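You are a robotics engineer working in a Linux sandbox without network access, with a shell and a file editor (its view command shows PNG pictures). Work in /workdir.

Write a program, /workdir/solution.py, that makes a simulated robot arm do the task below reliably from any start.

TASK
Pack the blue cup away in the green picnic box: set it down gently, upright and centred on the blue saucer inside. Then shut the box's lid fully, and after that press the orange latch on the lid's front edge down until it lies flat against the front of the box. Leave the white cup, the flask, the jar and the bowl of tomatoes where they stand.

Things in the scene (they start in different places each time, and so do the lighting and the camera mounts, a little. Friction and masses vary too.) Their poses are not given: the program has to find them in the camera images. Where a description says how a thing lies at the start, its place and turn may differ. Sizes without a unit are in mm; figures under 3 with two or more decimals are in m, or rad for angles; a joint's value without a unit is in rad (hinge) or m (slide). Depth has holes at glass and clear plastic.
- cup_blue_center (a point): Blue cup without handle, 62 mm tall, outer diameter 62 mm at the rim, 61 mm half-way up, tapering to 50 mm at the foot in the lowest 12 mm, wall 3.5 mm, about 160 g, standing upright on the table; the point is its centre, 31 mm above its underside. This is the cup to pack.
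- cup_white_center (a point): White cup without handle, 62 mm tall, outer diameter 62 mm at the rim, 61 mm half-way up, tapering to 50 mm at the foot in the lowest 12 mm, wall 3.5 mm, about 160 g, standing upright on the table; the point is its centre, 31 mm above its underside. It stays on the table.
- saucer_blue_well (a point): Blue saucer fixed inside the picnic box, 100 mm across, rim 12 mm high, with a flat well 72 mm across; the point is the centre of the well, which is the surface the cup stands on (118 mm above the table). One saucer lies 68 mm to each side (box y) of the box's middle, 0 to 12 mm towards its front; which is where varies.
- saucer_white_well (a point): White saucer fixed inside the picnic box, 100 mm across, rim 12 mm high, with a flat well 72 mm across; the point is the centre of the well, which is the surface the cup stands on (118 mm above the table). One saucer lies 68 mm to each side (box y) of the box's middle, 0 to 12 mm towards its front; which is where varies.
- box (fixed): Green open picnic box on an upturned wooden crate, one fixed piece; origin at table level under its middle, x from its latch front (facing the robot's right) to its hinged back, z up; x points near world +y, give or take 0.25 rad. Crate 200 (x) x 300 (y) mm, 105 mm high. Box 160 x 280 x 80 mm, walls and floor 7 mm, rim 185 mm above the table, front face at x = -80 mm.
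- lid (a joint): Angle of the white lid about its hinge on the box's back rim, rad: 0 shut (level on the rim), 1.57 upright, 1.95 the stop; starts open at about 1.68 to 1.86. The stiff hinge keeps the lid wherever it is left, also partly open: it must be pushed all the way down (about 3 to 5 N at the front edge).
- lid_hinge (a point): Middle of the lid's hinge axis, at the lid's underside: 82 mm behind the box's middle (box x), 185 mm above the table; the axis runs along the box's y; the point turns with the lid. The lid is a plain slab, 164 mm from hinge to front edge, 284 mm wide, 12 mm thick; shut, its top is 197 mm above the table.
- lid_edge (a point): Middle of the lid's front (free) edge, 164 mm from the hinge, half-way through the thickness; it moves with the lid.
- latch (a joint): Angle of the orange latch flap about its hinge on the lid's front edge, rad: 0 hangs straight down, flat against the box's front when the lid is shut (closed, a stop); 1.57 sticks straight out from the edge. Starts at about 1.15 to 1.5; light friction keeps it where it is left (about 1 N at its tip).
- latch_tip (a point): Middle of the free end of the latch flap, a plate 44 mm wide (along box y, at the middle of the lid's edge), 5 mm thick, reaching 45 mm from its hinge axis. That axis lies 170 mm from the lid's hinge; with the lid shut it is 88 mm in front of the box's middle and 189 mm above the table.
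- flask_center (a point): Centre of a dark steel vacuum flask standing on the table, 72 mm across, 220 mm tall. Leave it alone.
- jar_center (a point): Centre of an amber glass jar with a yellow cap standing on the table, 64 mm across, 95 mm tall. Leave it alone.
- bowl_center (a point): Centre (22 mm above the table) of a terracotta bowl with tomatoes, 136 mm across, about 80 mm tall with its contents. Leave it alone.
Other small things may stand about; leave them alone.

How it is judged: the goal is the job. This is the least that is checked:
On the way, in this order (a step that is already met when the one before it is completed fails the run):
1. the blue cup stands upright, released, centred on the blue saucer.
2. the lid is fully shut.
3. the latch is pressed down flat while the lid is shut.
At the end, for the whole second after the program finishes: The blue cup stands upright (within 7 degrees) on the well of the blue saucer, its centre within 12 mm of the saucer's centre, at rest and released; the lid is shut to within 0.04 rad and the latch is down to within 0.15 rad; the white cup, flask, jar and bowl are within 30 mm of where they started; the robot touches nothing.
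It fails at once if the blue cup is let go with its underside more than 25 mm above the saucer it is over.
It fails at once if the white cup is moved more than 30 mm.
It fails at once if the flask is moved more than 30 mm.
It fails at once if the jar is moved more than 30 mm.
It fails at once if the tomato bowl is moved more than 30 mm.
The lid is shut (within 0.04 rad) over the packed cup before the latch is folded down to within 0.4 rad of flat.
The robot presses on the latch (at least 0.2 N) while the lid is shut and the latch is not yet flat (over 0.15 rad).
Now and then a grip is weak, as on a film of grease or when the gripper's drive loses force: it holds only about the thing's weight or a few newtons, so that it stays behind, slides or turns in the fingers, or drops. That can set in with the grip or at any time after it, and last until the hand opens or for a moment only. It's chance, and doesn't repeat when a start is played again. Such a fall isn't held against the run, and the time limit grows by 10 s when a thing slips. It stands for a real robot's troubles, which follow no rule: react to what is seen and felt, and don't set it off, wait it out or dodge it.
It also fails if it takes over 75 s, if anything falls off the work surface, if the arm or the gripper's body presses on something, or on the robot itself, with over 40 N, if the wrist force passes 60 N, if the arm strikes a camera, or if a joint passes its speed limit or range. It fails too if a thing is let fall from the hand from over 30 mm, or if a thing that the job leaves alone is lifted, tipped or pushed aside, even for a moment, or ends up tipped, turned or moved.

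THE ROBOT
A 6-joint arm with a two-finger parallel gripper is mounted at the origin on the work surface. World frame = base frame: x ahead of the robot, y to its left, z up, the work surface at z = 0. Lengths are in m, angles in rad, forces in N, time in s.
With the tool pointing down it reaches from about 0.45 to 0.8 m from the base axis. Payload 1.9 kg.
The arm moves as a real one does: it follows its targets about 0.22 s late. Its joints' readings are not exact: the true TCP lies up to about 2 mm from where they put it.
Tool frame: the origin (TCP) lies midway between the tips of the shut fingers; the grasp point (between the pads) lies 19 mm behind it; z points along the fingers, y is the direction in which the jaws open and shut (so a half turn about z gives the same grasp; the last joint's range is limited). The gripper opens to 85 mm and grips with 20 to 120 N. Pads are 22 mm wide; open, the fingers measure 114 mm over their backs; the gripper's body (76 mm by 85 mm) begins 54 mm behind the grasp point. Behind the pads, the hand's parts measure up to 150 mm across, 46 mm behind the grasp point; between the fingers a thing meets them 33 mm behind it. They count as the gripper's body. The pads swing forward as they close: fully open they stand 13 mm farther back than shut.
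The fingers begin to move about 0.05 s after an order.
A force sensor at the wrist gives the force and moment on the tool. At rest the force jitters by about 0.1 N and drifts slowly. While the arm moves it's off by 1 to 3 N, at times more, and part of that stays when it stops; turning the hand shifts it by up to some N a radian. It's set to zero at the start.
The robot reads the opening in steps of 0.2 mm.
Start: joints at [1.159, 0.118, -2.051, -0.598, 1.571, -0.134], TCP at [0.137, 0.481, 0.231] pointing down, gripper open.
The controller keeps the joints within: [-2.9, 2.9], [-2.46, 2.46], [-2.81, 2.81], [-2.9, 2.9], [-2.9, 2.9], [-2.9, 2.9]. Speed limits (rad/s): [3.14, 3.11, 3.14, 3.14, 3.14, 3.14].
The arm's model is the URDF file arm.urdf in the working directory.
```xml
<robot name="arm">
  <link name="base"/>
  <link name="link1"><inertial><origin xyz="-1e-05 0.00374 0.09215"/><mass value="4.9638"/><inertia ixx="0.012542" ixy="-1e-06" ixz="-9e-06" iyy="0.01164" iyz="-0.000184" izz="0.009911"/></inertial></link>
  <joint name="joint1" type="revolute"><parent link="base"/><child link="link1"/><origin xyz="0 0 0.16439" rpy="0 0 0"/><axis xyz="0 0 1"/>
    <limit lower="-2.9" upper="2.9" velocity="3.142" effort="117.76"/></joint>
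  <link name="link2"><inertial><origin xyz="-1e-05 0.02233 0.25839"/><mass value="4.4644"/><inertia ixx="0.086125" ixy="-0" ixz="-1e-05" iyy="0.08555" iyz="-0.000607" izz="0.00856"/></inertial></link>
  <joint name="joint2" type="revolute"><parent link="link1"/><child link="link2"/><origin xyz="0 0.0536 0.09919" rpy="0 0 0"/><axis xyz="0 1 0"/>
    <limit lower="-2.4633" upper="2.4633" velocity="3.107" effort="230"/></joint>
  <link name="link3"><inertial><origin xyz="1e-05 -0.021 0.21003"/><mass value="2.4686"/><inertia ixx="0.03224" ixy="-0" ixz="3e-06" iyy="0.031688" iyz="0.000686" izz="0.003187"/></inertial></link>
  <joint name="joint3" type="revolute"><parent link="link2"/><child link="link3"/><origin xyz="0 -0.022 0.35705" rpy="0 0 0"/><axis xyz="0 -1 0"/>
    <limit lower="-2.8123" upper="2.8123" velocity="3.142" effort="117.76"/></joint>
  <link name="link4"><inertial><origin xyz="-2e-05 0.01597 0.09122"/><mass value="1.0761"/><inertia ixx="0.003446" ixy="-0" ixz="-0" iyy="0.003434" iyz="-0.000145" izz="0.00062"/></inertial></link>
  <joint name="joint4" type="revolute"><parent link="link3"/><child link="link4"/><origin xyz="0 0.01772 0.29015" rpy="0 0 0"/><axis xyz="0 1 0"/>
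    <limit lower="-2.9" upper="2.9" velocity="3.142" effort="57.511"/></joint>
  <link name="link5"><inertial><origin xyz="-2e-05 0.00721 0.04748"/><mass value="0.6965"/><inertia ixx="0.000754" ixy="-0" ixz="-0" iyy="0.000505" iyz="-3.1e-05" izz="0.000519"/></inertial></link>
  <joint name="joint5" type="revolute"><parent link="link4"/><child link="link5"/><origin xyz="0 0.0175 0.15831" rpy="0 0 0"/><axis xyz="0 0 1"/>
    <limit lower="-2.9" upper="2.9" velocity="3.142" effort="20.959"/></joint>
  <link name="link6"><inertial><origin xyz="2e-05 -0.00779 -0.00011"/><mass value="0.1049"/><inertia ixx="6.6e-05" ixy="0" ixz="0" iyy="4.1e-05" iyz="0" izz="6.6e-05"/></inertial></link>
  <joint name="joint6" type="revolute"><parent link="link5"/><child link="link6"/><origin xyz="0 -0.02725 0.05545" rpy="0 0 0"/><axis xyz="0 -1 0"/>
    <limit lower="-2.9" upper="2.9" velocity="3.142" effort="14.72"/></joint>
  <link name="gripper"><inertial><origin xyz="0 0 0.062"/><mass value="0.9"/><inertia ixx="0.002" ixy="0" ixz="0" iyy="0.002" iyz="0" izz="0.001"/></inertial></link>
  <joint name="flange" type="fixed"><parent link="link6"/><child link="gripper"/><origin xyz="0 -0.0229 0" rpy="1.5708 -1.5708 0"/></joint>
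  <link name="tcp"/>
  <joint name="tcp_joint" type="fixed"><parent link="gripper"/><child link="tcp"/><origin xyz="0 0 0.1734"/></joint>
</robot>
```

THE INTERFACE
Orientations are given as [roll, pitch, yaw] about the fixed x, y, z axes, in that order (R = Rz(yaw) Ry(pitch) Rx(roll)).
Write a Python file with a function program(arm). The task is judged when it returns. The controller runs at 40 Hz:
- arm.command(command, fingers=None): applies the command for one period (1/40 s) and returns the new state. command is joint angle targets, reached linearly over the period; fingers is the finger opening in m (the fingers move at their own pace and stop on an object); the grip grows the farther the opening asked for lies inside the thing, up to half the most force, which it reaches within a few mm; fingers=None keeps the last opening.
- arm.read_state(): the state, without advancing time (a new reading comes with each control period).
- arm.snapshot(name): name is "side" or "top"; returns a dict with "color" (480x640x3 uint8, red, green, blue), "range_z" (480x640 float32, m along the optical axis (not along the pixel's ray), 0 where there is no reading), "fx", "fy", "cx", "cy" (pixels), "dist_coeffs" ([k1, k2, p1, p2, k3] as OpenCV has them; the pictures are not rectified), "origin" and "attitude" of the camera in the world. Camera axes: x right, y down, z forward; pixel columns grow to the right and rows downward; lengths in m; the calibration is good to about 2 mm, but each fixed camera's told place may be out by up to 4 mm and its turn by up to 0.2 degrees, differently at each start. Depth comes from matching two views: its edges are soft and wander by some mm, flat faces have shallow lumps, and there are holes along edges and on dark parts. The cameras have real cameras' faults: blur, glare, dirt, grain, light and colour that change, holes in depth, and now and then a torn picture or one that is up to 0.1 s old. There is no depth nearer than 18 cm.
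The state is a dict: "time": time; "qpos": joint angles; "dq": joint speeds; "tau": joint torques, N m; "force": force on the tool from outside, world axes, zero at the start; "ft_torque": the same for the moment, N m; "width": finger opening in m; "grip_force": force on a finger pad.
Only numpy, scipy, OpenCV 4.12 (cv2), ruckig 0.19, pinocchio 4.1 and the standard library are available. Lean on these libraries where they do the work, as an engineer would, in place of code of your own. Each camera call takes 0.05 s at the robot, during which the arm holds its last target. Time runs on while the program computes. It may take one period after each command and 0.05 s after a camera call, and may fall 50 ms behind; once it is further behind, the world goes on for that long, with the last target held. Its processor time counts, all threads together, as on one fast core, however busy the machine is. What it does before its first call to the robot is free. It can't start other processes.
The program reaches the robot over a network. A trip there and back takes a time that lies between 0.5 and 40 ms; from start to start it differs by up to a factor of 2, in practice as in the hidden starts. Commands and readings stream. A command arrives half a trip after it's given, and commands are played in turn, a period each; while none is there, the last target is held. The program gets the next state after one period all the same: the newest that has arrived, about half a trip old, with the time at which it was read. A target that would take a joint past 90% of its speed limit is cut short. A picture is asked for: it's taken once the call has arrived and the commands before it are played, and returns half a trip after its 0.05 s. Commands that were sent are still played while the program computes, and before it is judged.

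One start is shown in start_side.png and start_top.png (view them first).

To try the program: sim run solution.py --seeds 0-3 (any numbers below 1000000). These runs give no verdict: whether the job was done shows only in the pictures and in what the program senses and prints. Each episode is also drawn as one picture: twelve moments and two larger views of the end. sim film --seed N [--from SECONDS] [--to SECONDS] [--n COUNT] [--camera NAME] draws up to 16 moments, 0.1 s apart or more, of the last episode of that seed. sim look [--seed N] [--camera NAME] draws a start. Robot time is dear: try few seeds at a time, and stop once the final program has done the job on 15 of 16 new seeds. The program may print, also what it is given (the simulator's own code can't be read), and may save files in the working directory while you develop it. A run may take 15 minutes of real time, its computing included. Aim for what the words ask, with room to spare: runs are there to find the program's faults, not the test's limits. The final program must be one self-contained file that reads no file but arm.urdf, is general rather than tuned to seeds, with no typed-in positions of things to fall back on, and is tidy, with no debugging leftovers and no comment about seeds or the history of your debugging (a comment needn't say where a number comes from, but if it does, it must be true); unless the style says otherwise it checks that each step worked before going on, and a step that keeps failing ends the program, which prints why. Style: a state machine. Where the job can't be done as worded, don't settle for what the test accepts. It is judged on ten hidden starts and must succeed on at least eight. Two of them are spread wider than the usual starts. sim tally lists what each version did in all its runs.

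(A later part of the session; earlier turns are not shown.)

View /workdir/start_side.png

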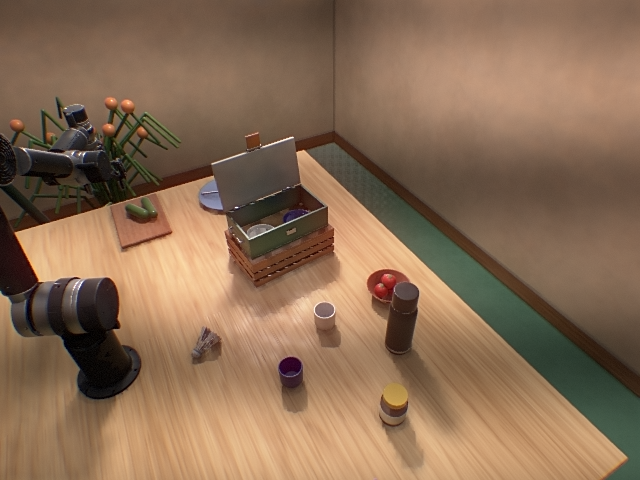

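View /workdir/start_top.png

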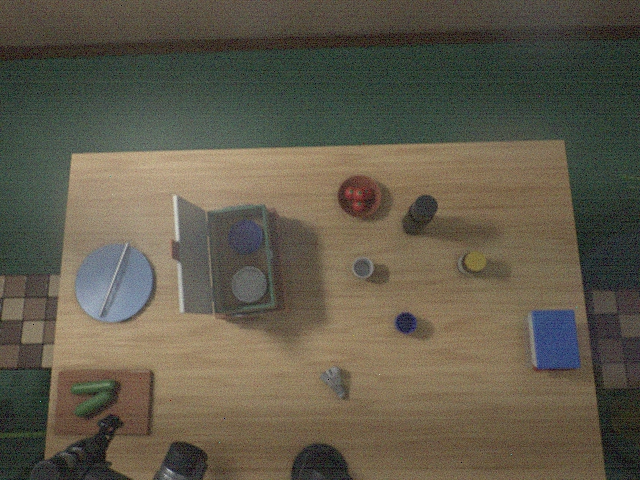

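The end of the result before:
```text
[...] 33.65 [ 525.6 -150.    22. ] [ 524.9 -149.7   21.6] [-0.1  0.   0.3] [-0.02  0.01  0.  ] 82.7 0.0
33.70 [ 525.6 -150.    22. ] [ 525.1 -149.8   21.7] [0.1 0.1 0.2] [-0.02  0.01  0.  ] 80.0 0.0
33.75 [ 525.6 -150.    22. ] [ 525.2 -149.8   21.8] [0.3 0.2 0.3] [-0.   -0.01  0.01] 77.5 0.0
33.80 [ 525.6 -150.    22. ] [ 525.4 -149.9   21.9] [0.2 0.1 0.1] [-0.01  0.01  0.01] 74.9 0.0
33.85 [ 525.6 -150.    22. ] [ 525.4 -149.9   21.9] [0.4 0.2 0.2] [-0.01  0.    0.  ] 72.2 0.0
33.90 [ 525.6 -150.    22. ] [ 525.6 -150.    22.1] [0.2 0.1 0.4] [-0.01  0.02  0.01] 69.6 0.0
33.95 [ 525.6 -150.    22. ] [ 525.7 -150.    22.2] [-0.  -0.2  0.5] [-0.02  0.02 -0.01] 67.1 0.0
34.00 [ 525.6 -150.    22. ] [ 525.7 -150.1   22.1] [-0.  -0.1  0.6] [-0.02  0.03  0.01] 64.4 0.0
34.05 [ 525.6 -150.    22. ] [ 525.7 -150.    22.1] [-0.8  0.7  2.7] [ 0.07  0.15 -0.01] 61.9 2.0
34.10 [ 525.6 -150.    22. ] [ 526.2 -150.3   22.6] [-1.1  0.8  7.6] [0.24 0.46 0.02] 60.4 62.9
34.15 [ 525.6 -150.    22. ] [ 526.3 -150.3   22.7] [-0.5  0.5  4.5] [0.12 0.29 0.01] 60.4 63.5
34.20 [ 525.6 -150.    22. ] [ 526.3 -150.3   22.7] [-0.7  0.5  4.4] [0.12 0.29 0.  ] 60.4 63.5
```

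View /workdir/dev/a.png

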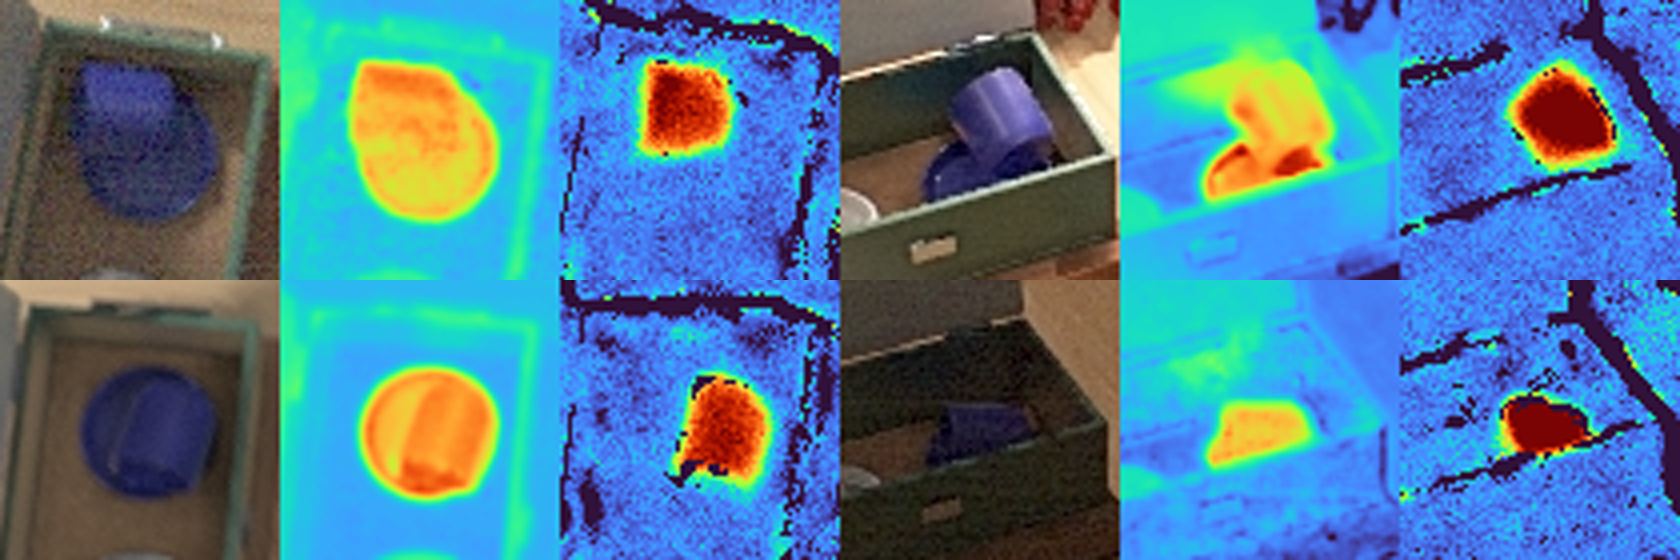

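```bash
cd /workdir; wc -l solution.py; awk 'length>120{print FILENAME": "FNR": "length}' solution.py; sed -n 1,215p solution.py
```

```bash
cd /workdir; sed -n 315,720p solution.py
```

```bash
cd /workdir; sed -n '720,$p' solution.py
```

```text
998 solution.py
solution.py: 568: 123
solution.py: 822: 124
solution.py: 921: 121
solution.py: 945: 135
"""Pack the blue cup in the picnic box, shut the lid and press the latch flat.

The job is a state machine (class Job).  The box is found by fitting its known
shape to the depth of both cameras, the cup and the saucer by fitting their
outlines to the colour pictures.  Cup, lid and latch are brought to rest by
feel, and each is then checked in the cameras.  A cup that slips from the hand
is looked for again, stood up if it has fallen over, and packed anew.

Lengths are in m, angles in rad, forces in N.
"""
from collections import Counter, deque
from dataclasses import dataclass, replace
from enum import Enum, auto

import cv2
import numpy as np
import pinocchio as pin
from scipy import ndimage
from scipy.optimize import least_squares
from scipy.spatial.distance import cdist
from scipy.spatial.transform import Rotation

cv2.setNumThreads(1)

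UP = np.array([0.0, 0.0, 1.0])

# The things.  Box frame: origin on the table, x from latch to hinge, z up.
CUP_RADIUS = 0.031  # also half its height
CUP_PROFILE = ((-0.031, 0.025), (-0.019, 0.030), (0.031, 0.031))  # (along the axis, radius)
WHITE_CUP_SCORE = 0.3  # about the most that the white cup gets from blue_cup_score
SAUCER_RADIUS, SAUCER_RIM_Z, WELL_Z = 0.050, 0.124, 0.118
SAUCER_X, SAUCER_Y = -0.006, 0.068
BOX_INSIDE, BOX_FRONT_X, BOX_RIM_Z = np.array([0.073, 0.133]), -0.080, 0.185
BOX_SOLIDS = np.array([  # low and high corners of crate, floor and four walls
    [[-0.100, -0.150, 0.000], [0.100, 0.150, 0.105]],
    [[-0.080, -0.140, 0.105], [0.080, 0.140, 0.112]],
    [[-0.080, -0.140, 0.105], [-0.073, 0.140, 0.185]],
    [[0.073, -0.140, 0.105], [0.080, 0.140, 0.185]],
    [[-0.080, -0.140, 0.105], [0.080, -0.133, 0.185]],
    [[-0.080, 0.133, 0.105], [0.080, 0.140, 0.185]]])
LID_HINGE, LID_THICKNESS = np.array([0.082, 0.0, 0.185]), 0.012
LID_SOLID = np.array([[-0.164, -0.142, 0.0], [0.0, 0.142, LID_THICKNESS]])  # about its hinge
LATCH_HINGE, LATCH_THICKNESS = np.array([-0.088, 0.0, 0.189]), 0.005

# The arm and hand.
PERIOD, SETTLE_TIME = 1 / 40, 0.3
FAST, MEDIUM, GENTLE, SLOW, CREEP = 0.45, 0.12, 0.06, 0.025, 0.005  # tool speeds, m/s
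TURN_SPEED, JOINT_SPEED = 1.9, 1.9  # rad/s
WIDE, AJAR, GRIP, SHUT = 0.085, 0.076, 0.051, 0.0  # finger openings
HELD_WIDTHS, FIRM_GRIP = (0.055, 0.068), 30.0
GRASP_POINT, GRASP_ROOM = 0.019, 0.031  # behind the TCP; how far a thing may reach behind that
FINGERTIP = np.array([0.011, 0.007])  # half sizes of the shut fingers' tip along tool x and y
BUMP_FORCE, TOUCH_FORCE, STOP_FORCE = 30.0, 3.5, 7.0

# The job.
APPROACH = 0.06  # straight run along the fingers to and from a grasp
SLIDE = 0.035  # how far the cup can slide down in the fingers and still be held
LEAST_GAP = -0.006  # below zero, as the spheres and columns that model arm and things are generous
TRAVEL_Z, OVER_LID_Z = 0.30, 0.38
LID_PUSH_RADIUS, LID_PUSH_Y = 0.135, 0.11  # where the fingers push the lid, well beside the latch
LATCH_PUSH_RADIUS = 0.032
# Hand attitudes in order of preference; the later ones are for a very far or very near box.
LID_LEANS = (0.0, 0.25, -0.3, 0.5, 0.7)
LATCH_TILTS_AND_LEANS = ((-0.6, 0.0), (-0.45, -0.35), (-0.45, 0.35))


class StepFailed(Exception):
    """A step did not have the result it should have."""


class OutOfReach(StepFailed):
    """The arm cannot take a pose."""


def about_y(angle):
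    return Rotation.from_rotvec([0.0, angle, 0.0])


def about_z(angle):
    return Rotation.from_rotvec([0.0, 0.0, angle])


def circle(count):
    angles = np.linspace(0, 2 * np.pi, count, endpoint=False)
    return np.column_stack([np.cos(angles), np.sin(angles)])


def disc(xy, radius, height):
    return np.column_stack([xy + radius * circle(64), np.full(64, height)])


def at_height(point, height):
    return np.array([point[0], point[1], height])


def level_distance(points, centre):
    return np.linalg.norm(np.asarray(points)[..., :2] - centre[:2], axis=-1)


# -------------------------------------------------------------------- cameras

class Camera:
    """One fixed camera and the last view taken with it."""

    def __init__(self, arm, name):
        self.arm, self.name = arm, name
        self.rays = self.background = None

    def look(self):
        """Take a view as the median of three frames, which drops a torn or old one."""
        shots = [self.arm.snapshot(self.name) for _ in range(3)]
        if self.rays is None:
            self._set_up(shots[0])

        def median(key):
            first, second, third = (shot[key] for shot in shots)
            return np.clip(third, np.minimum(first, second), np.maximum(first, second))

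        red, green, blue = cv2.split(cv2.GaussianBlur(median("color").astype(np.float32), (0, 0), 0.7))
        self.green = green
        self.blue_excess = blue - (red + green) / 2
        self.blueness = self.blue_excess / (blue + (red + green) / 2 + 10)
        self.depth = median("range_z")
        self.depth[self.depth <= 0] = np.nan
        self.depth *= self._table_scale()

    def _set_up(self, shot):
        self.matrix = np.array([[shot["fx"], 0, shot["cx"]], [0, shot["fy"], shot["cy"]], [0, 0, 1]])
        self.distortion = np.asarray(shot["dist_coeffs"], float)
        self.origin = np.array(shot["origin"], float)
        self.axes = Rotation.from_euler("xyz", shot["attitude"]).as_matrix()
        x, y = cv2.initInverseRectificationMap(self.matrix, self.distortion, np.eye(3), np.eye(3),
                                               shot["range_z"].shape[::-1], cv2.CV_32FC1)
        self.rays = np.dstack([x, y, np.ones_like(x)]) @ self.axes.T.astype(np.float32)

    def _table_scale(self):
        """The factor on the depth that puts the bare table at z = 0."""
        x, y, z = self.points(step=4).T
        table = (np.abs(z) < 0.025) & (np.hypot(x, y) < 0.8) & (x > 0.3)
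        if not table.any():
            raise StepFailed(f"the {self.name} camera does not see the table")
        return self.origin[2] / (self.origin[2] - np.median(z[table]))

    def point_image(self, step=1):
        """The world point at every step-th pixel, NaN where there is no depth."""
        return self.origin + self.rays[::step, ::step] * self.depth[::step, ::step, None]

    def points(self, step=1):
        points = self.point_image(step)
        return points[np.isfinite(points[..., 2])]

    def keep_background(self, cup):
        """Keep this view's depth as the empty scene, with bare table in place of the cup."""
        on_cup = level_distance(self.point_image(), cup.centre) < CUP_RADIUS + 0.02
        self.background = np.where(on_cup, -self.origin[2] / self.rays[..., 2], self.depth)

    def newcomers(self):
        """The point image, and the mask of what stands in front of the background, below the arm."""
        points = self.point_image()
        return points, (self.background - self.depth > 0.015) & (points[..., 2] < 0.25)

    def project(self, points):
        local = (np.reshape(points, (-1, 3)) - self.origin) @ self.axes
        return cv2.projectPoints(local, np.zeros(3), np.zeros(3), self.matrix, self.distortion)[0][:, 0]

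    def on_level(self, points, height):
        """Where the lines of sight to these points meet the level plane at this height."""
        rays = points - self.origin
        return self.origin + rays * (height - self.origin[2]) / rays[..., 2:]


def sample(image, pixels):
    return ndimage.map_coordinates(image, [pixels[..., 1], pixels[..., 0]], order=1, mode="nearest")


def peaks(image, least, count):
    """Pixels (row, column) of the highest local maxima that lie at least a cup's width apart."""
    found = np.argwhere((image == cv2.dilate(image, np.ones((21, 21), np.uint8))) & (image > least))
    return found[np.argsort(-image[tuple(found.T)])[:count]]


def fit_outline(cameras, shape, guess, in_sight=None):
    """Move the convex point set shape(parameters) until its outline lies on the edge of the blue.

    in_sight(camera, points) tells which points can show such an edge.  Returns the
    parameters and the outline's mean miss in pixels, each point's counted up to 2.
    """
    normals = circle(36)

    def outline(camera, parameters):
        points = shape(parameters)
        pixels = camera.project(points)
        farthest = np.argmax(pixels @ normals.T, axis=0)
        return pixels[farthest], points[farthest]

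    def extents(parameters):
        return np.concatenate([np.sum(outline(camera, parameters)[0] * normals, axis=1) for camera in cameras])

    def misses(unknowns):
        # The last unknown is how far blur moves the whole edge outwards.
        parameters, swell = unknowns[:-1], unknowns[-1]
        return np.concatenate([(extents(parameters) + swell - edges)[usable], (parameters - guess) / 0.01, [2 * swell]])

    best = np.array(guess, float)
    for reach in (6.0, 4.0, 2.5):
        steps = np.arange(-reach, reach + 0.01, 0.25)
        profiles, usable = [], []
        for camera in cameras:
            pixels, points = outline(camera, best)
            profiles.append(sample(camera.blue_excess, pixels[:, None] + steps[:, None] * normals[:, None]))
            usable.append(in_sight(camera, points) if in_sight else np.ones(len(normals), bool))
        usable = np.concatenate(usable)
        slopes = ndimage.gaussian_filter1d(np.concatenate(profiles), 3, order=1, mode="nearest")
        shifts = steps[np.argmin(slopes, axis=1)]
        edges = extents(best) + shifts
```

```text
    latch, wall = front & (np.abs(y) < 0.015), front & (np.abs(y) > 0.04) & (np.abs(y) < 0.11)
    if latch.sum() < 20 or wall.sum() < 20:
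        raise StepFailed("the latch is not in view")
    return np.median(x[wall]) - np.percentile(x[latch], 15)


def find_saucer(top, box):
    """The world position of the blue saucer's well."""
    places = [box.to_world([SAUCER_X, y, 0.0])[:2] for y in (-SAUCER_Y, SAUCER_Y)]
    guess = max(places, key=lambda xy: np.median(sample(top.blueness, top.project(disc(xy, 0.03, WELL_Z)))))
    xy, miss = fit_outline([top], lambda xy: disc(xy, SAUCER_RADIUS, SAUCER_RIM_Z), guess)
    if miss > 1.0 or np.linalg.norm(xy - guess) > 0.02:
        raise StepFailed("no blue saucer is seen in the box")
    return at_height(xy, WELL_Z)


# ------------------------------------------------------------------------ cup

@dataclass
class Cup:
    centre: np.ndarray
    axis: np.ndarray  # from foot to mouth

    @property
    def upright(self):
        return self.axis[2] > 0.7

    @property
    def inverted(self):
        return self.axis[2] < -0.7

    def surface(self):
        """Rings of points that span the cup's outside."""
        ring = circle(40) @ np.linalg.svd([self.axis])[2][1:]
        return np.concatenate([self.centre + along * self.axis + radius * ring for along, radius in CUP_PROFILE])

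    def distances(self, points):
        """Distance of each point to the cup's wall or bottom."""
        along = (points - self.centre) @ self.axis
        out = np.linalg.norm(points - self.centre - np.outer(along, self.axis), axis=1)
        wall = np.hypot(out - np.interp(along, *zip(*CUP_PROFILE)), np.maximum(np.abs(along) - CUP_RADIUS, 0))
        foot, foot_radius = CUP_PROFILE[0]
        return np.minimum(wall, np.hypot(along - foot, np.maximum(out - foot_radius, 0)))


def in_work_area(points):
    reach = np.hypot(points[..., 0], points[..., 1])
    return (points[..., 0] > 0.2) & (reach > 0.28) & (reach < 0.9)


def blue_cup_score(cameras, cup):
    """How blue the cup is, and how much darker than its surroundings, which still tells in haze."""
    def median(image, camera, radius):
        return np.median(sample(image, camera.project(disc(cup.centre[:2], radius, cup.centre[2] + CUP_RADIUS / 2))))

    return sum(median(camera.blueness, camera, 0.018)
               + 0.5 * (1 - median(camera.green, camera, 0.018) / (median(camera.green, camera, 0.07) + 1))
               for camera in cameras)


def find_standing_cup(top, side):
    """Find the bluest cup-shaped thing on the table, and shift the cameras' told places to agree on it."""
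    def standing(xy):
        return Cup(at_height(xy, CUP_RADIUS), UP)

    def low_hollow_thing(xy):
        distance = level_distance(points, xy)
        middle, whole, around = (points[(distance >= near) & (distance < far), 2]
                                 for near, far in ((0.0, 0.014), (0.0, 0.034), (0.045, 0.06)))
        return (min(len(middle), len(around)) > 10 and 0.02 < np.percentile(whole, 90) < 0.085
                and np.percentile(middle, 25) < 0.022 and np.median(around) < 0.018)

    points = top.points()
    spots = top.on_level(top.origin + top.rays, CUP_RADIUS)
    blobs = cv2.GaussianBlur(top.blueness, (0, 0), 6) - cv2.GaussianBlur(top.blueness, (0, 0), 12)
    candidates = []
    guesses = [spots[row, column, :2] for row, column in peaks(blobs * in_work_area(spots), least=0.003, count=14)]
    for xy in filter(low_hollow_thing, guesses):
        seen = {}
        for camera in (top, side):
            fitted, miss = fit_outline([camera], lambda xy: standing(xy).surface(), xy)
            if miss < 0.7:
                xy = seen[camera] = fitted
        if seen:
            candidates.append((blue_cup_score((top, side), standing(xy)), seen))
    candidates.sort(key=lambda candidate: -candidate[0])
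    rival = candidates[1][0] if len(candidates) > 1 else WHITE_CUP_SCORE
    if not candidates or candidates[0][0] < rival + 0.06:
        raise StepFailed("no cup on the table is clearly the blue one")
    seen = candidates[0][1]
    xy = np.average(list(seen.values()), axis=0, weights=[3 if camera is top else 2 for camera in seen])
    for camera, own in seen.items():
        camera.origin[:2] += xy - own
    return standing(xy)


def fit_cup(cameras, points, spot, in_sight):
    """The pose, standing or lying, of a cup near the spot that shows as these points, and how badly it fits."""
    def standing(axis):
        return lambda p: Cup(at_height(p, spot[2]), axis)

    def lying(p):
        # The heading is held as an arc on the rim, so that all parameters are lengths.
        return Cup(at_height(p, spot[2]), about_z(p[2] / CUP_RADIUS).apply([1.0, 0.0, 0.0]))

    starts = [(standing(UP), spot[:2]), (standing(-UP), spot[:2])]
    starts += [(lying, np.append(spot[:2], CUP_RADIUS * heading)) for heading in np.arange(8) * np.pi / 4]
    fits = []
    for pose, guess in starts:
        guess = least_squares(lambda p: pose(p).distances(points), guess, loss="soft_l1", f_scale=0.004,
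                              ftol=1e-3, max_nfev=12).x
        parameters, miss = fit_outline(cameras, lambda p: pose(p).surface(), guess, in_sight)
        cup = pose(parameters)
        fits.append((cup, miss + np.minimum(cup.distances(points), 0.015).mean() / 0.004))
    return min(fits, key=lambda fit: fit[1])


def find_loose_cup(top, side, box, well):
    """Find the cup wherever it has come to rest, in the box or on the table."""
    def in_sight(camera, points):
        through_opening = box.encloses(camera.on_level(points, BOX_RIM_Z), margin=0.004)
        return through_opening & (level_distance(camera.on_level(points, SAUCER_RIM_Z), well) > SAUCER_RADIUS + 0.004)

    images, masks = zip(top.newcomers(), side.newcomers())
    density = cv2.GaussianBlur((masks[0] & in_work_area(images[0])).astype(np.float32), (0, 0), 8)
    fits = []
    for row, column in peaks(density, least=0.15, count=3):
        window = np.s_[max(row - 12, 0):row + 13, max(column - 12, 0):column + 13]
        middle = images[0][window][masks[0][window]].mean(axis=0)
        in_box = box.encloses(middle)
        spot = at_height(middle, CUP_RADIUS + (WELL_Z if in_box else 0.0))
        clouds = []
        for camera, image, mask in zip((top, side), images, masks):
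            near = image[mask][np.linalg.norm(image[mask] - spot, axis=1) < 0.06]
            clouds.append(near[box.distances(near, camera.origin) > 0.008] if len(near) else near)
        if len(clouds[0]) > 50:
            fits.append(fit_cup((top, side), np.concatenate(clouds), spot, in_sight if in_box else None))
    cups = [cup for cup, misfit in fits if misfit < 3.2]
    if not cups:
        raise StepFailed("the blue cup is nowhere to be seen")
    return max(cups, key=lambda cup: blue_cup_score((top, side), cup))


# ------------------------------------------------------------------------ arm

def tool(yaw, tilt=0.0, lean=0.0):
    """The tool pointing down with its x axis at this yaw.

    Tilt swings the wrist towards that x axis, lean towards the left of it.
    """
    return Rotation.from_euler("xyz", np.transpose([np.pi - lean, tilt, yaw]))


def swing_coordinates(position, turn):
    """A tool pose as radius, bearing, height, lean, tilt and yaw from the bearing.

    A straight line in these swings round the base and never winds the last joint past a half turn.
    """
    roll, tilt, yaw = turn.as_euler("xyz")
    bearing = np.arctan2(position[1], position[0])
    lean, twist = (np.array([np.pi - roll, yaw - bearing]) + np.pi) % (2 * np.pi) - np.pi
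    return np.array([np.hypot(*position[:2]), bearing, position[2], lean, tilt, twist])


class Robot:
    """Moves the tool through waypoints, each (position, rotation, speed), and watches the forces."""

    def __init__(self, arm):
        self.model = pin.buildModelFromUrdf("arm.urdf")
        self.data = self.model.createData()
        self.frame = self.model.getFrameId("tcp")
        self.arm = arm
        self.state = arm.read_state()
        self.home = np.array(self.state["qpos"], float)
        self.target = self.home
        self.forces = deque([np.array(self.state["force"])], maxlen=3)

    def pose(self, joints=None):
        """The tool's position and rotation at these joint angles, by default at the last target."""
        pin.framesForwardKinematics(self.model, self.data, self.target if joints is None else joints)
        placement = self.data.oMf[self.frame]
        return placement.translation.copy(), Rotation.from_matrix(placement.rotation)

    @property
    def position(self):
        return self.pose(np.array(self.state["qpos"]))[0]

    @property
    def force(self):
        return np.mean(self.forces, axis=0)

    @property
    def holding(self):
        return HELD_WIDTHS[0] < self.state["width"] < HELD_WIDTHS[1]

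    def solve(self, position, turn, joints=None):
        """Joint angles for a tool pose, near the given ones or else in the start's posture."""
        if joints is None:
            _, bearing, *_, twist = swing_coordinates(position, turn)
            joints = np.array([bearing, *self.home[1:5], -twist])
        goal = pin.SE3(turn.as_matrix(), position)
        for _ in range(30):
            pin.framesForwardKinematics(self.model, self.data, joints)
            error = pin.log6(self.data.oMf[self.frame].actInv(goal)).vector
            if np.linalg.norm(error) < 1e-5:
                elbow_up = joints[2] < -0.3
                if elbow_up and np.all(np.abs(joints) < self.model.upperPositionLimit - 0.04):
                    return joints
                break
            step = np.linalg.lstsq(pin.computeFrameJacobian(self.model, self.data, joints, self.frame), error)[0]
            joints = joints + step / max(1.0, np.abs(step).max() / 0.3)
        raise OutOfReach(f"the arm cannot reach {np.round(position, 3)}")

    def spheres(self, joints):
        """Centres and radii of spheres that cover the open hand, the wrist and the forearm."""
        tcp, turn = self.pose(joints)
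        elbow, wrist, roll = (self.data.oMi[index] for index in (3, 4, 5))
        across, along = wrist.rotation[:, 1], roll.rotation[:, 2]
        hand = [((0, side * y, -back), radius) for side in (-1, 1) for y, back, radius in (
            (0.044, 0.015, 0.011), (0.044, 0.035, 0.011), (0.048, 0.055, 0.013), (0.055, 0.08, 0.02))]
        hand += [((0, 0, -back), 0.045) for back in (0.11, 0.15, 0.2, 0.25)]
        root = roll.translation - 0.158 * along
        links = np.concatenate([np.linspace(root - 0.1 * across, root, 3), np.linspace(root, roll.translation, 4),
                                np.linspace(elbow.translation, wrist.translation, 6) - 0.03 * across])
        return (np.concatenate([tcp + turn.apply([centre for centre, _ in hand]), links]),
                np.array([radius for _, radius in hand] + [0.045] * len(links)))

    def plan(self, waypoints, blend=0.45):
        """Joint targets, one a period, with starts, corners and stops rounded over the blend time."""
        path, times = [self.target], [0.0]
        last = self.pose()
        for *pose, speed in waypoints:
            start, end = swing_coordinates(*last), swing_coordinates(*pose)
            angle = np.linalg.norm((end - start)[3:])
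            count = 1 + int(max(np.linalg.norm(pose[0] - last[0]) / 0.015, angle / 0.06))
            radius, bearing, height, lean, tilt, twist = np.linspace(start, end, count + 1)[1:].T
            positions = np.column_stack([radius * np.cos(bearing), radius * np.sin(bearing), height])
            for position, turn in zip(positions, tool(bearing + twist, tilt, lean)):
                path.append(self.solve(position, turn, path[-1]))
                times.append(times[-1] + max(np.linalg.norm(position - last[0]) / speed, angle / count / TURN_SPEED,
                                             np.abs(path[-1] - path[-2]).max() / JOINT_SPEED, 1e-6))
                last = position, turn
        ticks = np.arange(-blend / 2, times[-1] + blend / 2 + PERIOD, PERIOD)
        targets = np.column_stack([np.interp(ticks, times, joint) for joint in np.transpose(path)])
        window = np.hanning(2 * int(blend / 2 / PERIOD) + 1)
        return ndimage.convolve1d(targets, window / window.sum(), axis=0, mode="nearest")

    def can_follow(self, waypoints, obstacles=None):
        """Whether the whole way is within reach, and clear of the obstacles if any are given."""
        try:
            targets = self.plan(waypoints)
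        except OutOfReach:
            return False
        return obstacles is None or all(obstacles.gaps(*self.spheres(joints)).min() > LEAST_GAP for joints in targets[::4])

    def _step(self, target, fingers=None):
        self.target = target
        self.state = self.arm.command(target, fingers)
        self.forces.append(np.array(self.state["force"]))

    def wait(self, seconds, fingers=None):
        for _ in range(round(seconds / PERIOD)):
            self._step(self.target, fingers)

    def grip(self):
        """Close the fingers slowly; return how far they had to shove the thing to bring it between them."""
        jaws, rest = self.pose()[1].apply([0.0, 1.0, 0.0]), self.force
        shoving = []  # (opening, force along the jaws) while only one finger touches
        for opening in np.concatenate([np.arange(self.state["width"], GRIP, -0.0013), np.full(10, GRIP)]):
            self._step(self.target, opening)
            if 0.15 < self.state["grip_force"] < 3.0:
                shoving.append((self.state["width"], (self.forces[-1] - rest) @ jaws))
        if not shoving:
            return np.zeros(3)
        widths, forces = np.transpose(shoving)
        return -np.sign(np.median(forces)) * (widths[0] - self.state["width"]) / 2 * jaws

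    def _follow(self, targets, fingers=None, carrying=False):
        """Play the targets and let the arm settle, yielding each period; stop at a bump or a lost cup."""
        targets = np.concatenate([targets, np.tile(targets[-1], (round(SETTLE_TIME / PERIOD), 1))])
        limit = max(BUMP_FORCE, np.linalg.norm(self.force) + STOP_FORCE)
        for index, target in enumerate(targets):
            self._step(target, fingers)
            if np.linalg.norm(self.force) > limit:
                for earlier in targets[index::-1][:round(0.8 / PERIOD)]:
                    self._step(earlier)
                raise StepFailed("the arm bumped into something")
            if carrying and not self.holding:
                self.wait(SETTLE_TIME)
                raise StepFailed("the cup slipped from the fingers")
            yield

    def move(self, waypoints, fingers=None, carrying=False):
        for _ in self._follow(self.plan(waypoints), fingers, carrying):
            pass

    def feel(self, waypoints, direction, limit, carrying=False):
        """Move until the force against the direction has grown by the limit; tell whether it has."""
        rest = self.force
        for _ in self._follow(self.plan(waypoints, blend=0.2), carrying=carrying):
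            if (rest - self.force) @ direction > limit:
                self.target = np.array(self.state["qpos"])
                self.wait(SETTLE_TIME)
                return True
        return False


# ------------------------------------------------------------ choice of grasp

class Obstacles:
    """The box and everything else but the cup, as upright columns (x, y, top)."""

    def __init__(self, top, box, cup):
        points = top.points(step=3)
        x, y, _ = box.to_local(points).T
        on_box = (np.abs(x - 0.02) < 0.145) & (np.abs(y) < 0.175)
        standing = (points[:, 2] > 0.02) & (points[:, 2] < 0.3) & (points[:, 0] > 0.2) & (points[:, 0] < 1.0)
        # Thin walls look lower in the depth picture than they are.
        self.things = points[standing & ~on_box & (level_distance(points, cup.centre) > 0.048)] + 0.025 * UP

        edges = []
        for (x0, y0, _), (x1, y1, z) in BOX_SOLIDS[[0, 2, 3, 4, 5]]:
            corners = np.array([[x0, y0, z], [x1, y0, z], [x1, y1, z], [x0, y1, z]])
            edges += zip(corners, np.roll(corners, 1, axis=0))
        for radius, half_width in ((0.08, 0.142), (0.164, 0.142), (0.215, 0.022)):
            edges.append(LID_HINGE + about_y(box.lid).apply([[-radius, y, 0.0] for y in (-half_width, half_width)]))
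        outline = np.concatenate([np.linspace(a, b, 1 + int(np.linalg.norm(b - a) / 0.01)) for a, b in edges])
        self.columns = np.concatenate([self.things, box.to_world(outline)])

    def gaps(self, centres, radii):
        """Free space round each sphere."""
        above = np.maximum(centres[:, 2:] - self.columns[:, 2], 0.0)
        squares = cdist(centres[:, :2], self.columns[:, :2], "sqeuclidean") + above ** 2
        return np.minimum(np.sqrt(squares.min(axis=1)), centres[:, 2]) - radii

    def height_between(self, start, end):
        """The highest thing, or the box's rim, that a cup carried from start to end must pass over."""
        near = cdist(self.things[:, :2], np.linspace(start[:2], end[:2], 20)).min(axis=1) < 0.13
        return self.things[near, 2].max(initial=BOX_RIM_Z)


@dataclass
class Stance:
    """A tool pose at which the cup is gripped or let go."""
    position: np.ndarray
    turn: Rotation
    joints: np.ndarray
    crowding: float

    @property
    def yaw(self):
        """The hand's yaw as the joints wind it up."""
        return self.joints[0] - self.joints[5]

    @property
    def backed_off(self):
        return self.position - APPROACH * self.turn.apply(UP)


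def stance_at(robot, obstacles, position, turn):
    """The stance at this pose, or None if it is out of reach or has no room."""
    try:
        joints = robot.solve(position, turn)
        robot.solve(at_height(position - APPROACH * turn.apply(UP), TRAVEL_Z), turn, joints)
    except OutOfReach:
        return None
    centres, radii = robot.spheres(joints)
    gaps = np.minimum(obstacles.gaps(centres, radii), obstacles.gaps(centres - APPROACH * turn.apply(UP), radii))
    if gaps.min() < LEAST_GAP:
        return None
    return Stance(position, turn, joints, np.sum(np.maximum(1 - gaps / 0.025, 0.0) ** 2))


def grip_position(cup, along, turn):
    """The TCP's position for gripping the cup this far along its axis, as deep as the hand has room for."""
    fingers = turn.apply(UP)
    anchor = cup.centre + along * cup.axis
    behind = np.max((anchor - cup.surface()) @ fingers)
    return anchor + (GRASP_POINT - max(behind - GRASP_ROOM, 0.0)) * fingers


def ways_to_move(cup, yaws):
    """Yield (yaws to try at the pick, grip along the axis, tilt at the pick, tilt at the place, cost).

    An upright cup stays upright.  Any other is given a quarter turn about the line between
    the pads, which lays an inverted cup down and stands a lying one up.  A lying cup whose
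    mouth end is hemmed in is first moved into the open as it lies.
    """
    if cup.upright:
        yield yaws, 0.010, 0.0, 0.0, 0.0
    for sign in (1, -1):
        if cup.upright:
            yield yaws, 0.010, sign * 0.25, sign * 0.25, 1.0
        elif cup.inverted:
            yield yaws, -0.015, sign * np.pi / 4, -sign * np.pi / 4, 0.0
        else:
            heading = [np.arctan2(sign * cup.axis[1], sign * cup.axis[0])]
            for tilt in (np.pi / 4, 0.55, 0.3, 0.0):
                yield heading, 0.015, sign * tilt, -sign * min(np.pi / 2 - tilt, 1.25), 2 * (np.pi / 4 - tilt)
            for tilt in (0.0, 0.3, 0.55):
                yield heading, -0.012, -sign * tilt, -sign * tilt, 10.0


def rank_transfers(robot, obstacles, cup, goals):
    """Pairs of stances (pick, place) that bring the cup to one of the goals, roomiest first."""
    yaws = np.arange(24) * np.pi / 12
```

```text
    yaws = np.arange(24) * np.pi / 12
    ranked = []
    for pick_yaws, along, pick_tilt, place_tilt, cost in ways_to_move(cup, yaws):
        turns = [tool(yaw, pick_tilt) for yaw in pick_yaws]
        picks = [stance_at(robot, obstacles, grip_position(cup, along, turn), turn) for turn in turns]
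        picks = list(filter(None, picks))
        if not picks:
            continue
        offset, axis = picks[0].turn.inv().apply([picks[0].position - cup.centre, cup.axis])
        places = []
        for turn in (tool(yaw, place_tilt) for yaw in yaws):
            drop = Cup(np.zeros(3), turn.apply(axis)).surface()[:, 2].min()
            places += [stance_at(robot, obstacles, goal - drop * UP + turn.apply(offset), turn) for goal in goals]
        for pick in picks:
            for place in filter(None, places):
                # With the same yaw at both, the cameras' error across the jaws cancels.
                effort = 0.3 * abs(place.yaw - pick.yaw) + 0.05 * abs(pick.joints[5] - robot.target[5])
                ranked.append((cost + pick.crowding + place.crowding + effort, pick, place))
    return [(pick, place) for _, pick, place in sorted(ranked, key=lambda entry: entry[0])]


# -------------------------------------------------------------- state machine

class State(Enum):
    SURVEY = auto()
    GRASP = auto()
    CARRY = auto()
    PUT_BACK = auto()
    CHECK_CUP = auto()
    SHUT_LID = auto()
    PRESS_LATCH = auto()
    CHECK_LATCH = auto()
    DONE = auto()


class Job:
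    """Each state's method checks its own result and returns the next state, or raises StepFailed."""

    def __init__(self, arm):
        self.robot = Robot(arm)
        self.top, self.side = Camera(arm, "top"), Camera(arm, "side")
        self.box = self.well = self.cup = self.free_spot = self.obstacles = None
        self.pick = self.place = self.lid_turn = self.latch_turn = None
        self.cup_felt_seated = self.latch_felt_flat = False
        self.visits, self.finding = Counter(), ""

    def run(self):
        # state: (its step, the state to go to when that fails, how often it may be tried)
        steps = {State.SURVEY: (self.survey, State.SURVEY, 4),
                 State.GRASP: (self.grasp, State.CHECK_CUP, 6),
                 State.CARRY: (self.carry, State.PUT_BACK, 6),
                 State.PUT_BACK: (self.put_back, State.PUT_BACK, 4),
                 State.CHECK_CUP: (self.check_cup, State.CHECK_CUP, 8),
                 State.SHUT_LID: (self.shut_lid, State.SHUT_LID, 3),
                 State.PRESS_LATCH: (self.press_latch, State.CHECK_LATCH, 3),
                 State.CHECK_LATCH: (self.check_latch, State.CHECK_LATCH, 5)}
        state = State.SURVEY
        while state is not State.DONE:
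            step, fallback, tries = steps[state]
            self.visits[state] += 1
            if self.visits[state] > tries:
                self.report(f"giving up after {tries} tries of {state.name}; the last finding: {self.finding}")
                return
            try:
                state = step()
            except StepFailed as failure:
                self.report(f"{state.name} failed: {failure}")
                state = fallback
        self.report("done: the cup is packed, the lid shut and the latch down")

    def report(self, text):
        self.finding = text
        print(f"{self.robot.state['time']:5.1f} s  {text}")

    def look(self):
        self.top.look()
        self.side.look()

    # Routes

    def over_lid(self, turn):
        """Waypoints from in front of the open lid to behind it, where the arm is out of the cameras' way."""
        return [(self.box.to_world([x, LID_PUSH_Y, OVER_LID_Z]), turn, FAST) for x in (-0.01, 0.18)]

    def route_to(self, pick):
        """Waypoints from behind the lid to the start of the pick's approach."""
        position, turn = self.robot.pose()
        return [(at_height(position, OVER_LID_Z), turn, FAST), *self.over_lid(self.lid_turn)[::-1],
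                (at_height(pick.backed_off, TRAVEL_Z), pick.turn, FAST), (pick.backed_off, pick.turn, FAST)]

    def route_between(self, pick, place):
        """Waypoints that carry the cup to just over its place, with room for it to slide in the fingers."""
        height = self.obstacles.height_between(pick.position, place.position) + SLIDE + 0.03
        return [(pick.position + 0.02 * UP, pick.turn, MEDIUM), (at_height(pick.position, height), pick.turn, FAST),
                (at_height(place.position, height), place.turn, FAST),
                (place.position + (SLIDE + 0.06) * UP, place.turn, FAST),
                (place.position + SLIDE * UP, place.turn, MEDIUM)]

    def fingertip_on(self, hinge, angle, point, normal, turn):
        """The TCP's position when the shut fingers touch a point on a flap that stands at this angle."""
        swing = about_y(angle)
        outward = (about_z(self.box.yaw) * swing).apply(normal)
        return self.box.to_world(hinge + swing.apply(point)) + outward * (np.abs(turn.inv().apply(outward)[:2]) @ FINGERTIP)

    def lid_point(self, turn, angle, gap=0.0):
        return self.fingertip_on(LID_HINGE, angle, [-LID_PUSH_RADIUS, LID_PUSH_Y, LID_THICKNESS + gap], UP, turn)

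    def lid_sweep(self, turn):
        """Waypoints that come down behind the lid and swing it nearly shut."""
        angle = max(self.box.lid, 0.15)
        start = self.lid_point(turn, angle, gap=0.04)
        return [(at_height(start, OVER_LID_Z), turn, FAST), (start, turn, FAST),
                (self.lid_point(turn, angle, gap=0.018), turn, MEDIUM),
                *[(self.lid_point(turn, on_way), turn, 0.09) for on_way in np.linspace(angle - 0.08, 0.07, 20)]]

    def latch_point(self, turn, angle, gap=0.0):
        return self.fingertip_on(LATCH_HINGE, angle, [-LATCH_THICKNESS / 2 - gap, 0.0, -LATCH_PUSH_RADIUS],
                                 [-1.0, 0.0, 0.0], turn)

    def latch_sweep(self, turn):
        """Waypoints that come down on the latch and fold it nearly flat."""
        start = self.latch_point(turn, np.pi / 2, gap=0.015)
        return [(start + 0.05 * UP, turn, FAST), (start, turn, MEDIUM),
                *[(self.latch_point(turn, angle), turn, 0.04) for angle in np.linspace(np.pi / 2, 0.35, 12)]]

    def latch_press(self, turn):
        """The last stretch, which slopes down so that the fingers' friction holds the lid shut."""
        return [(self.latch_point(turn, 0.35) + 0.022 * self.box.inward - 0.009 * UP, turn, 0.007)]

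    def first_in_reach(self, turns, routes, name):
        for turn in turns:
            if self.robot.can_follow([waypoint for route in routes for waypoint in route(turn)]):
                return turn
        raise StepFailed(f"the {name} is out of reach")

    # States

    def survey(self):
        self.look()
        self.cup = find_standing_cup(self.top, self.side)
        self.free_spot = at_height(self.cup.centre, 0.0)
        self.top.keep_background(self.cup)
        self.side.keep_background(self.cup)
        self.box = find_box(self.top, self.side)
        self.well = find_saucer(self.top, self.box)
        self.obstacles = Obstacles(self.top, self.box, self.cup)
        self.lid_turn = self.first_in_reach([tool(self.box.yaw, 0.0, lean) for lean in LID_LEANS],
                                            (self.over_lid, self.lid_sweep), "lid")
        self.latch_turn = self.first_in_reach([tool(self.box.yaw, *angles) for angles in LATCH_TILTS_AND_LEANS],
                                              (self.latch_sweep, self.latch_press), "latch")
        self.report(f"cup at {self.cup.centre[:2].round(3)}, saucer at {self.well[:2].round(3)}")
        return State.GRASP

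    def choose_transfer(self):
        goals = [self.well] if self.cup.upright else [self.free_spot]
        if not self.cup.upright and not self.box.encloses(self.cup.centre):
            goals.append(at_height(self.cup.centre, 0.0))
        for pick, place in rank_transfers(self.robot, self.obstacles, self.cup, goals)[:25]:
            leaving = [(place.backed_off, place.turn, FAST), (at_height(place.backed_off, TRAVEL_Z), place.turn, FAST)]
            route = self.route_to(pick) + self.route_between(pick, place) + leaving + self.over_lid(self.lid_turn)
            # Turning the cup over swings the wrist low, so then the way between the stances is checked too.
            if self.robot.can_follow(route, None if self.cup.upright else self.obstacles):
                return pick, place
        raise StepFailed("the hand has no room to take the cup and set it down")

    def grasp(self):
        robot = self.robot
        self.cup_felt_seated = False
        self.pick, self.place = self.choose_transfer()
        pick = self.pick
        opening = AJAR if self.box.encloses(self.cup.centre) else WIDE
        robot.move(self.route_to(pick), fingers=opening)
        # A cup that has fallen is located less exactly, so the fingers feel their way to it.
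        fingers = pick.turn.apply(UP)
        last_speed = GENTLE if self.visits[State.GRASP] == 1 else 0.015
        if robot.feel([(pick.position - 0.02 * fingers, pick.turn, GENTLE), (pick.position, pick.turn, last_speed)],
                      fingers, STOP_FORCE):
            if np.linalg.norm(robot.position - pick.position) > 0.007:
                raise StepFailed("the fingers met something on their way round the cup")
            robot.move([(robot.position - 0.002 * fingers, pick.turn, SLOW)])
        shove = np.zeros(3)
        for _ in range(3):
            shove = shove + robot.grip()
            width, force = robot.state["width"], robot.state["grip_force"]
            if robot.holding and force > FIRM_GRIP:
                # The shove shows the cameras' error along the jaws, which the saucer's position shares.
                if self.cup.upright and np.linalg.norm(shove) < 0.01:
                    self.place.position = self.place.position - at_height(shove, 0.0)
                return State.CARRY
            self.report(f"poor grip: {1000 * width:.0f} mm at {force:.0f} N")
            robot.wait(0.5, fingers=opening)
        raise StepFailed("the fingers get no firm grip on the cup")

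    def carry(self):
        robot, place = self.robot, self.place
        position, turn = robot.pose()
        robot.move(self.route_between(replace(self.pick, position=position, turn=turn), place), carrying=True)

        # A touch that comes early counts only when it is felt twice at the same height.
        expected, last_touch = place.position[2], np.inf
        while True:
            descent = [(place.position + 0.005 * UP, place.turn, SLOW), (place.position - 0.006 * UP, place.turn, 0.008)]
            touched = robot.feel(descent, -UP, TOUCH_FORCE, carrying=True)
            height = robot.position[2]
            if not touched or height < expected + 0.008 or height > last_touch - 0.001:
                break
            last_touch = height
        robot.wait(0.4, fingers=AJAR)
        self.cup_felt_seated = touched and abs(height - expected) < 0.004
        self.report(f"cup let go {1000 * (height - expected):+.1f} mm from the expected height"
                    + ("" if touched else ", with no touch felt"))
        return State.CHECK_CUP

    def put_back(self):
        """After a failed carry, take the cup back to where it came from, if it is still in the hand."""
        if not self.robot.holding:
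            return State.CHECK_CUP
        self.place = self.pick
        return State.CARRY

    def check_cup(self):
        robot = self.robot
        position, turn = robot.pose()
        if self.box.to_local(position)[0] < LID_HINGE[0] or position[2] < OVER_LID_Z - 0.01:
            clear = position - APPROACH * turn.apply(UP)
            robot.move([(clear, turn, MEDIUM), (at_height(clear, max(clear[2], TRAVEL_Z)), turn, FAST), *self.over_lid(self.lid_turn)])
        self.look()
        self.cup = find_loose_cup(self.top, self.side, self.box, self.well)
        offset = level_distance(self.cup.centre, self.well)
        stands = "upright" if self.cup.upright else "upside down" if self.cup.inverted else "on its side"
        self.report(f"cup is {stands}, {1000 * offset:.1f} mm from the saucer's centre")
        if self.cup.upright and offset < (0.007 if self.cup_felt_seated else 0.004):
            return State.SHUT_LID
        return State.GRASP

    def shut_lid(self):
        robot, turn = self.robot, self.lid_turn
        position, turn_now = robot.pose()
        robot.move([(at_height(position, OVER_LID_Z), turn_now, FAST), *self.lid_sweep(turn)], fingers=SHUT)
        shut = self.lid_point(turn, 0.0)
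        stopped = robot.feel([(shut + 0.005 * UP, turn, SLOW), (shut - 0.008 * UP, turn, CREEP)], -UP, STOP_FORCE)
        gap = robot.position[2] - shut[2]
        robot.move([(at_height(shut, TRAVEL_Z), turn, FAST)])
        self.side.look()
        self.box.lid = measure_lid([self.side], self.box)
        self.report(f"lid stopped {1000 * gap:+.1f} mm from the expected height and is seen at {self.box.lid:.2f} rad")
        if not stopped or gap > 0.004 or self.box.lid > 0.1:
            raise StepFailed("the lid is not fully shut")
        return State.PRESS_LATCH

    def press_latch(self):
        robot, turn = self.robot, self.latch_turn
        self.latch_felt_flat = False
        robot.move(self.latch_sweep(turn))
        stopped = robot.feel(self.latch_press(turn), self.box.inward, STOP_FORCE)
        gap = (self.latch_point(turn, 0.0) - robot.position) @ self.box.inward
        self.report(f"latch stopped {1000 * gap:+.1f} mm from the expected place")
        if not stopped or gap > 0.008:
            raise StepFailed("the latch was not felt to reach its stop")
        self.latch_felt_flat = True
        return State.CHECK_LATCH

    def check_latch(self):
        robot = self.robot
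        position, turn = robot.pose()
        if position[2] < TRAVEL_Z - 0.01:
            clear = position - 0.035 * self.box.inward
            robot.move([(clear, turn, MEDIUM), (at_height(clear, 0.26), turn, FAST),
                        (self.box.to_world([0.0, LID_PUSH_Y, TRAVEL_Z + 0.03]), self.lid_turn, FAST)])
        self.side.look()
        self.box.lid, stand_out = measure_lid([self.side], self.box), measure_latch(self.side, self.box)
        self.report(f"lid is seen at {self.box.lid:.2f} rad, the latch {1000 * stand_out:.0f} mm proud of the front")
        if self.box.lid > 0.1:
            return State.SHUT_LID
        return State.DONE if self.latch_felt_flat and stand_out < 0.022 else State.PRESS_LATCH


def program(arm):
    Job(arm).run()
```

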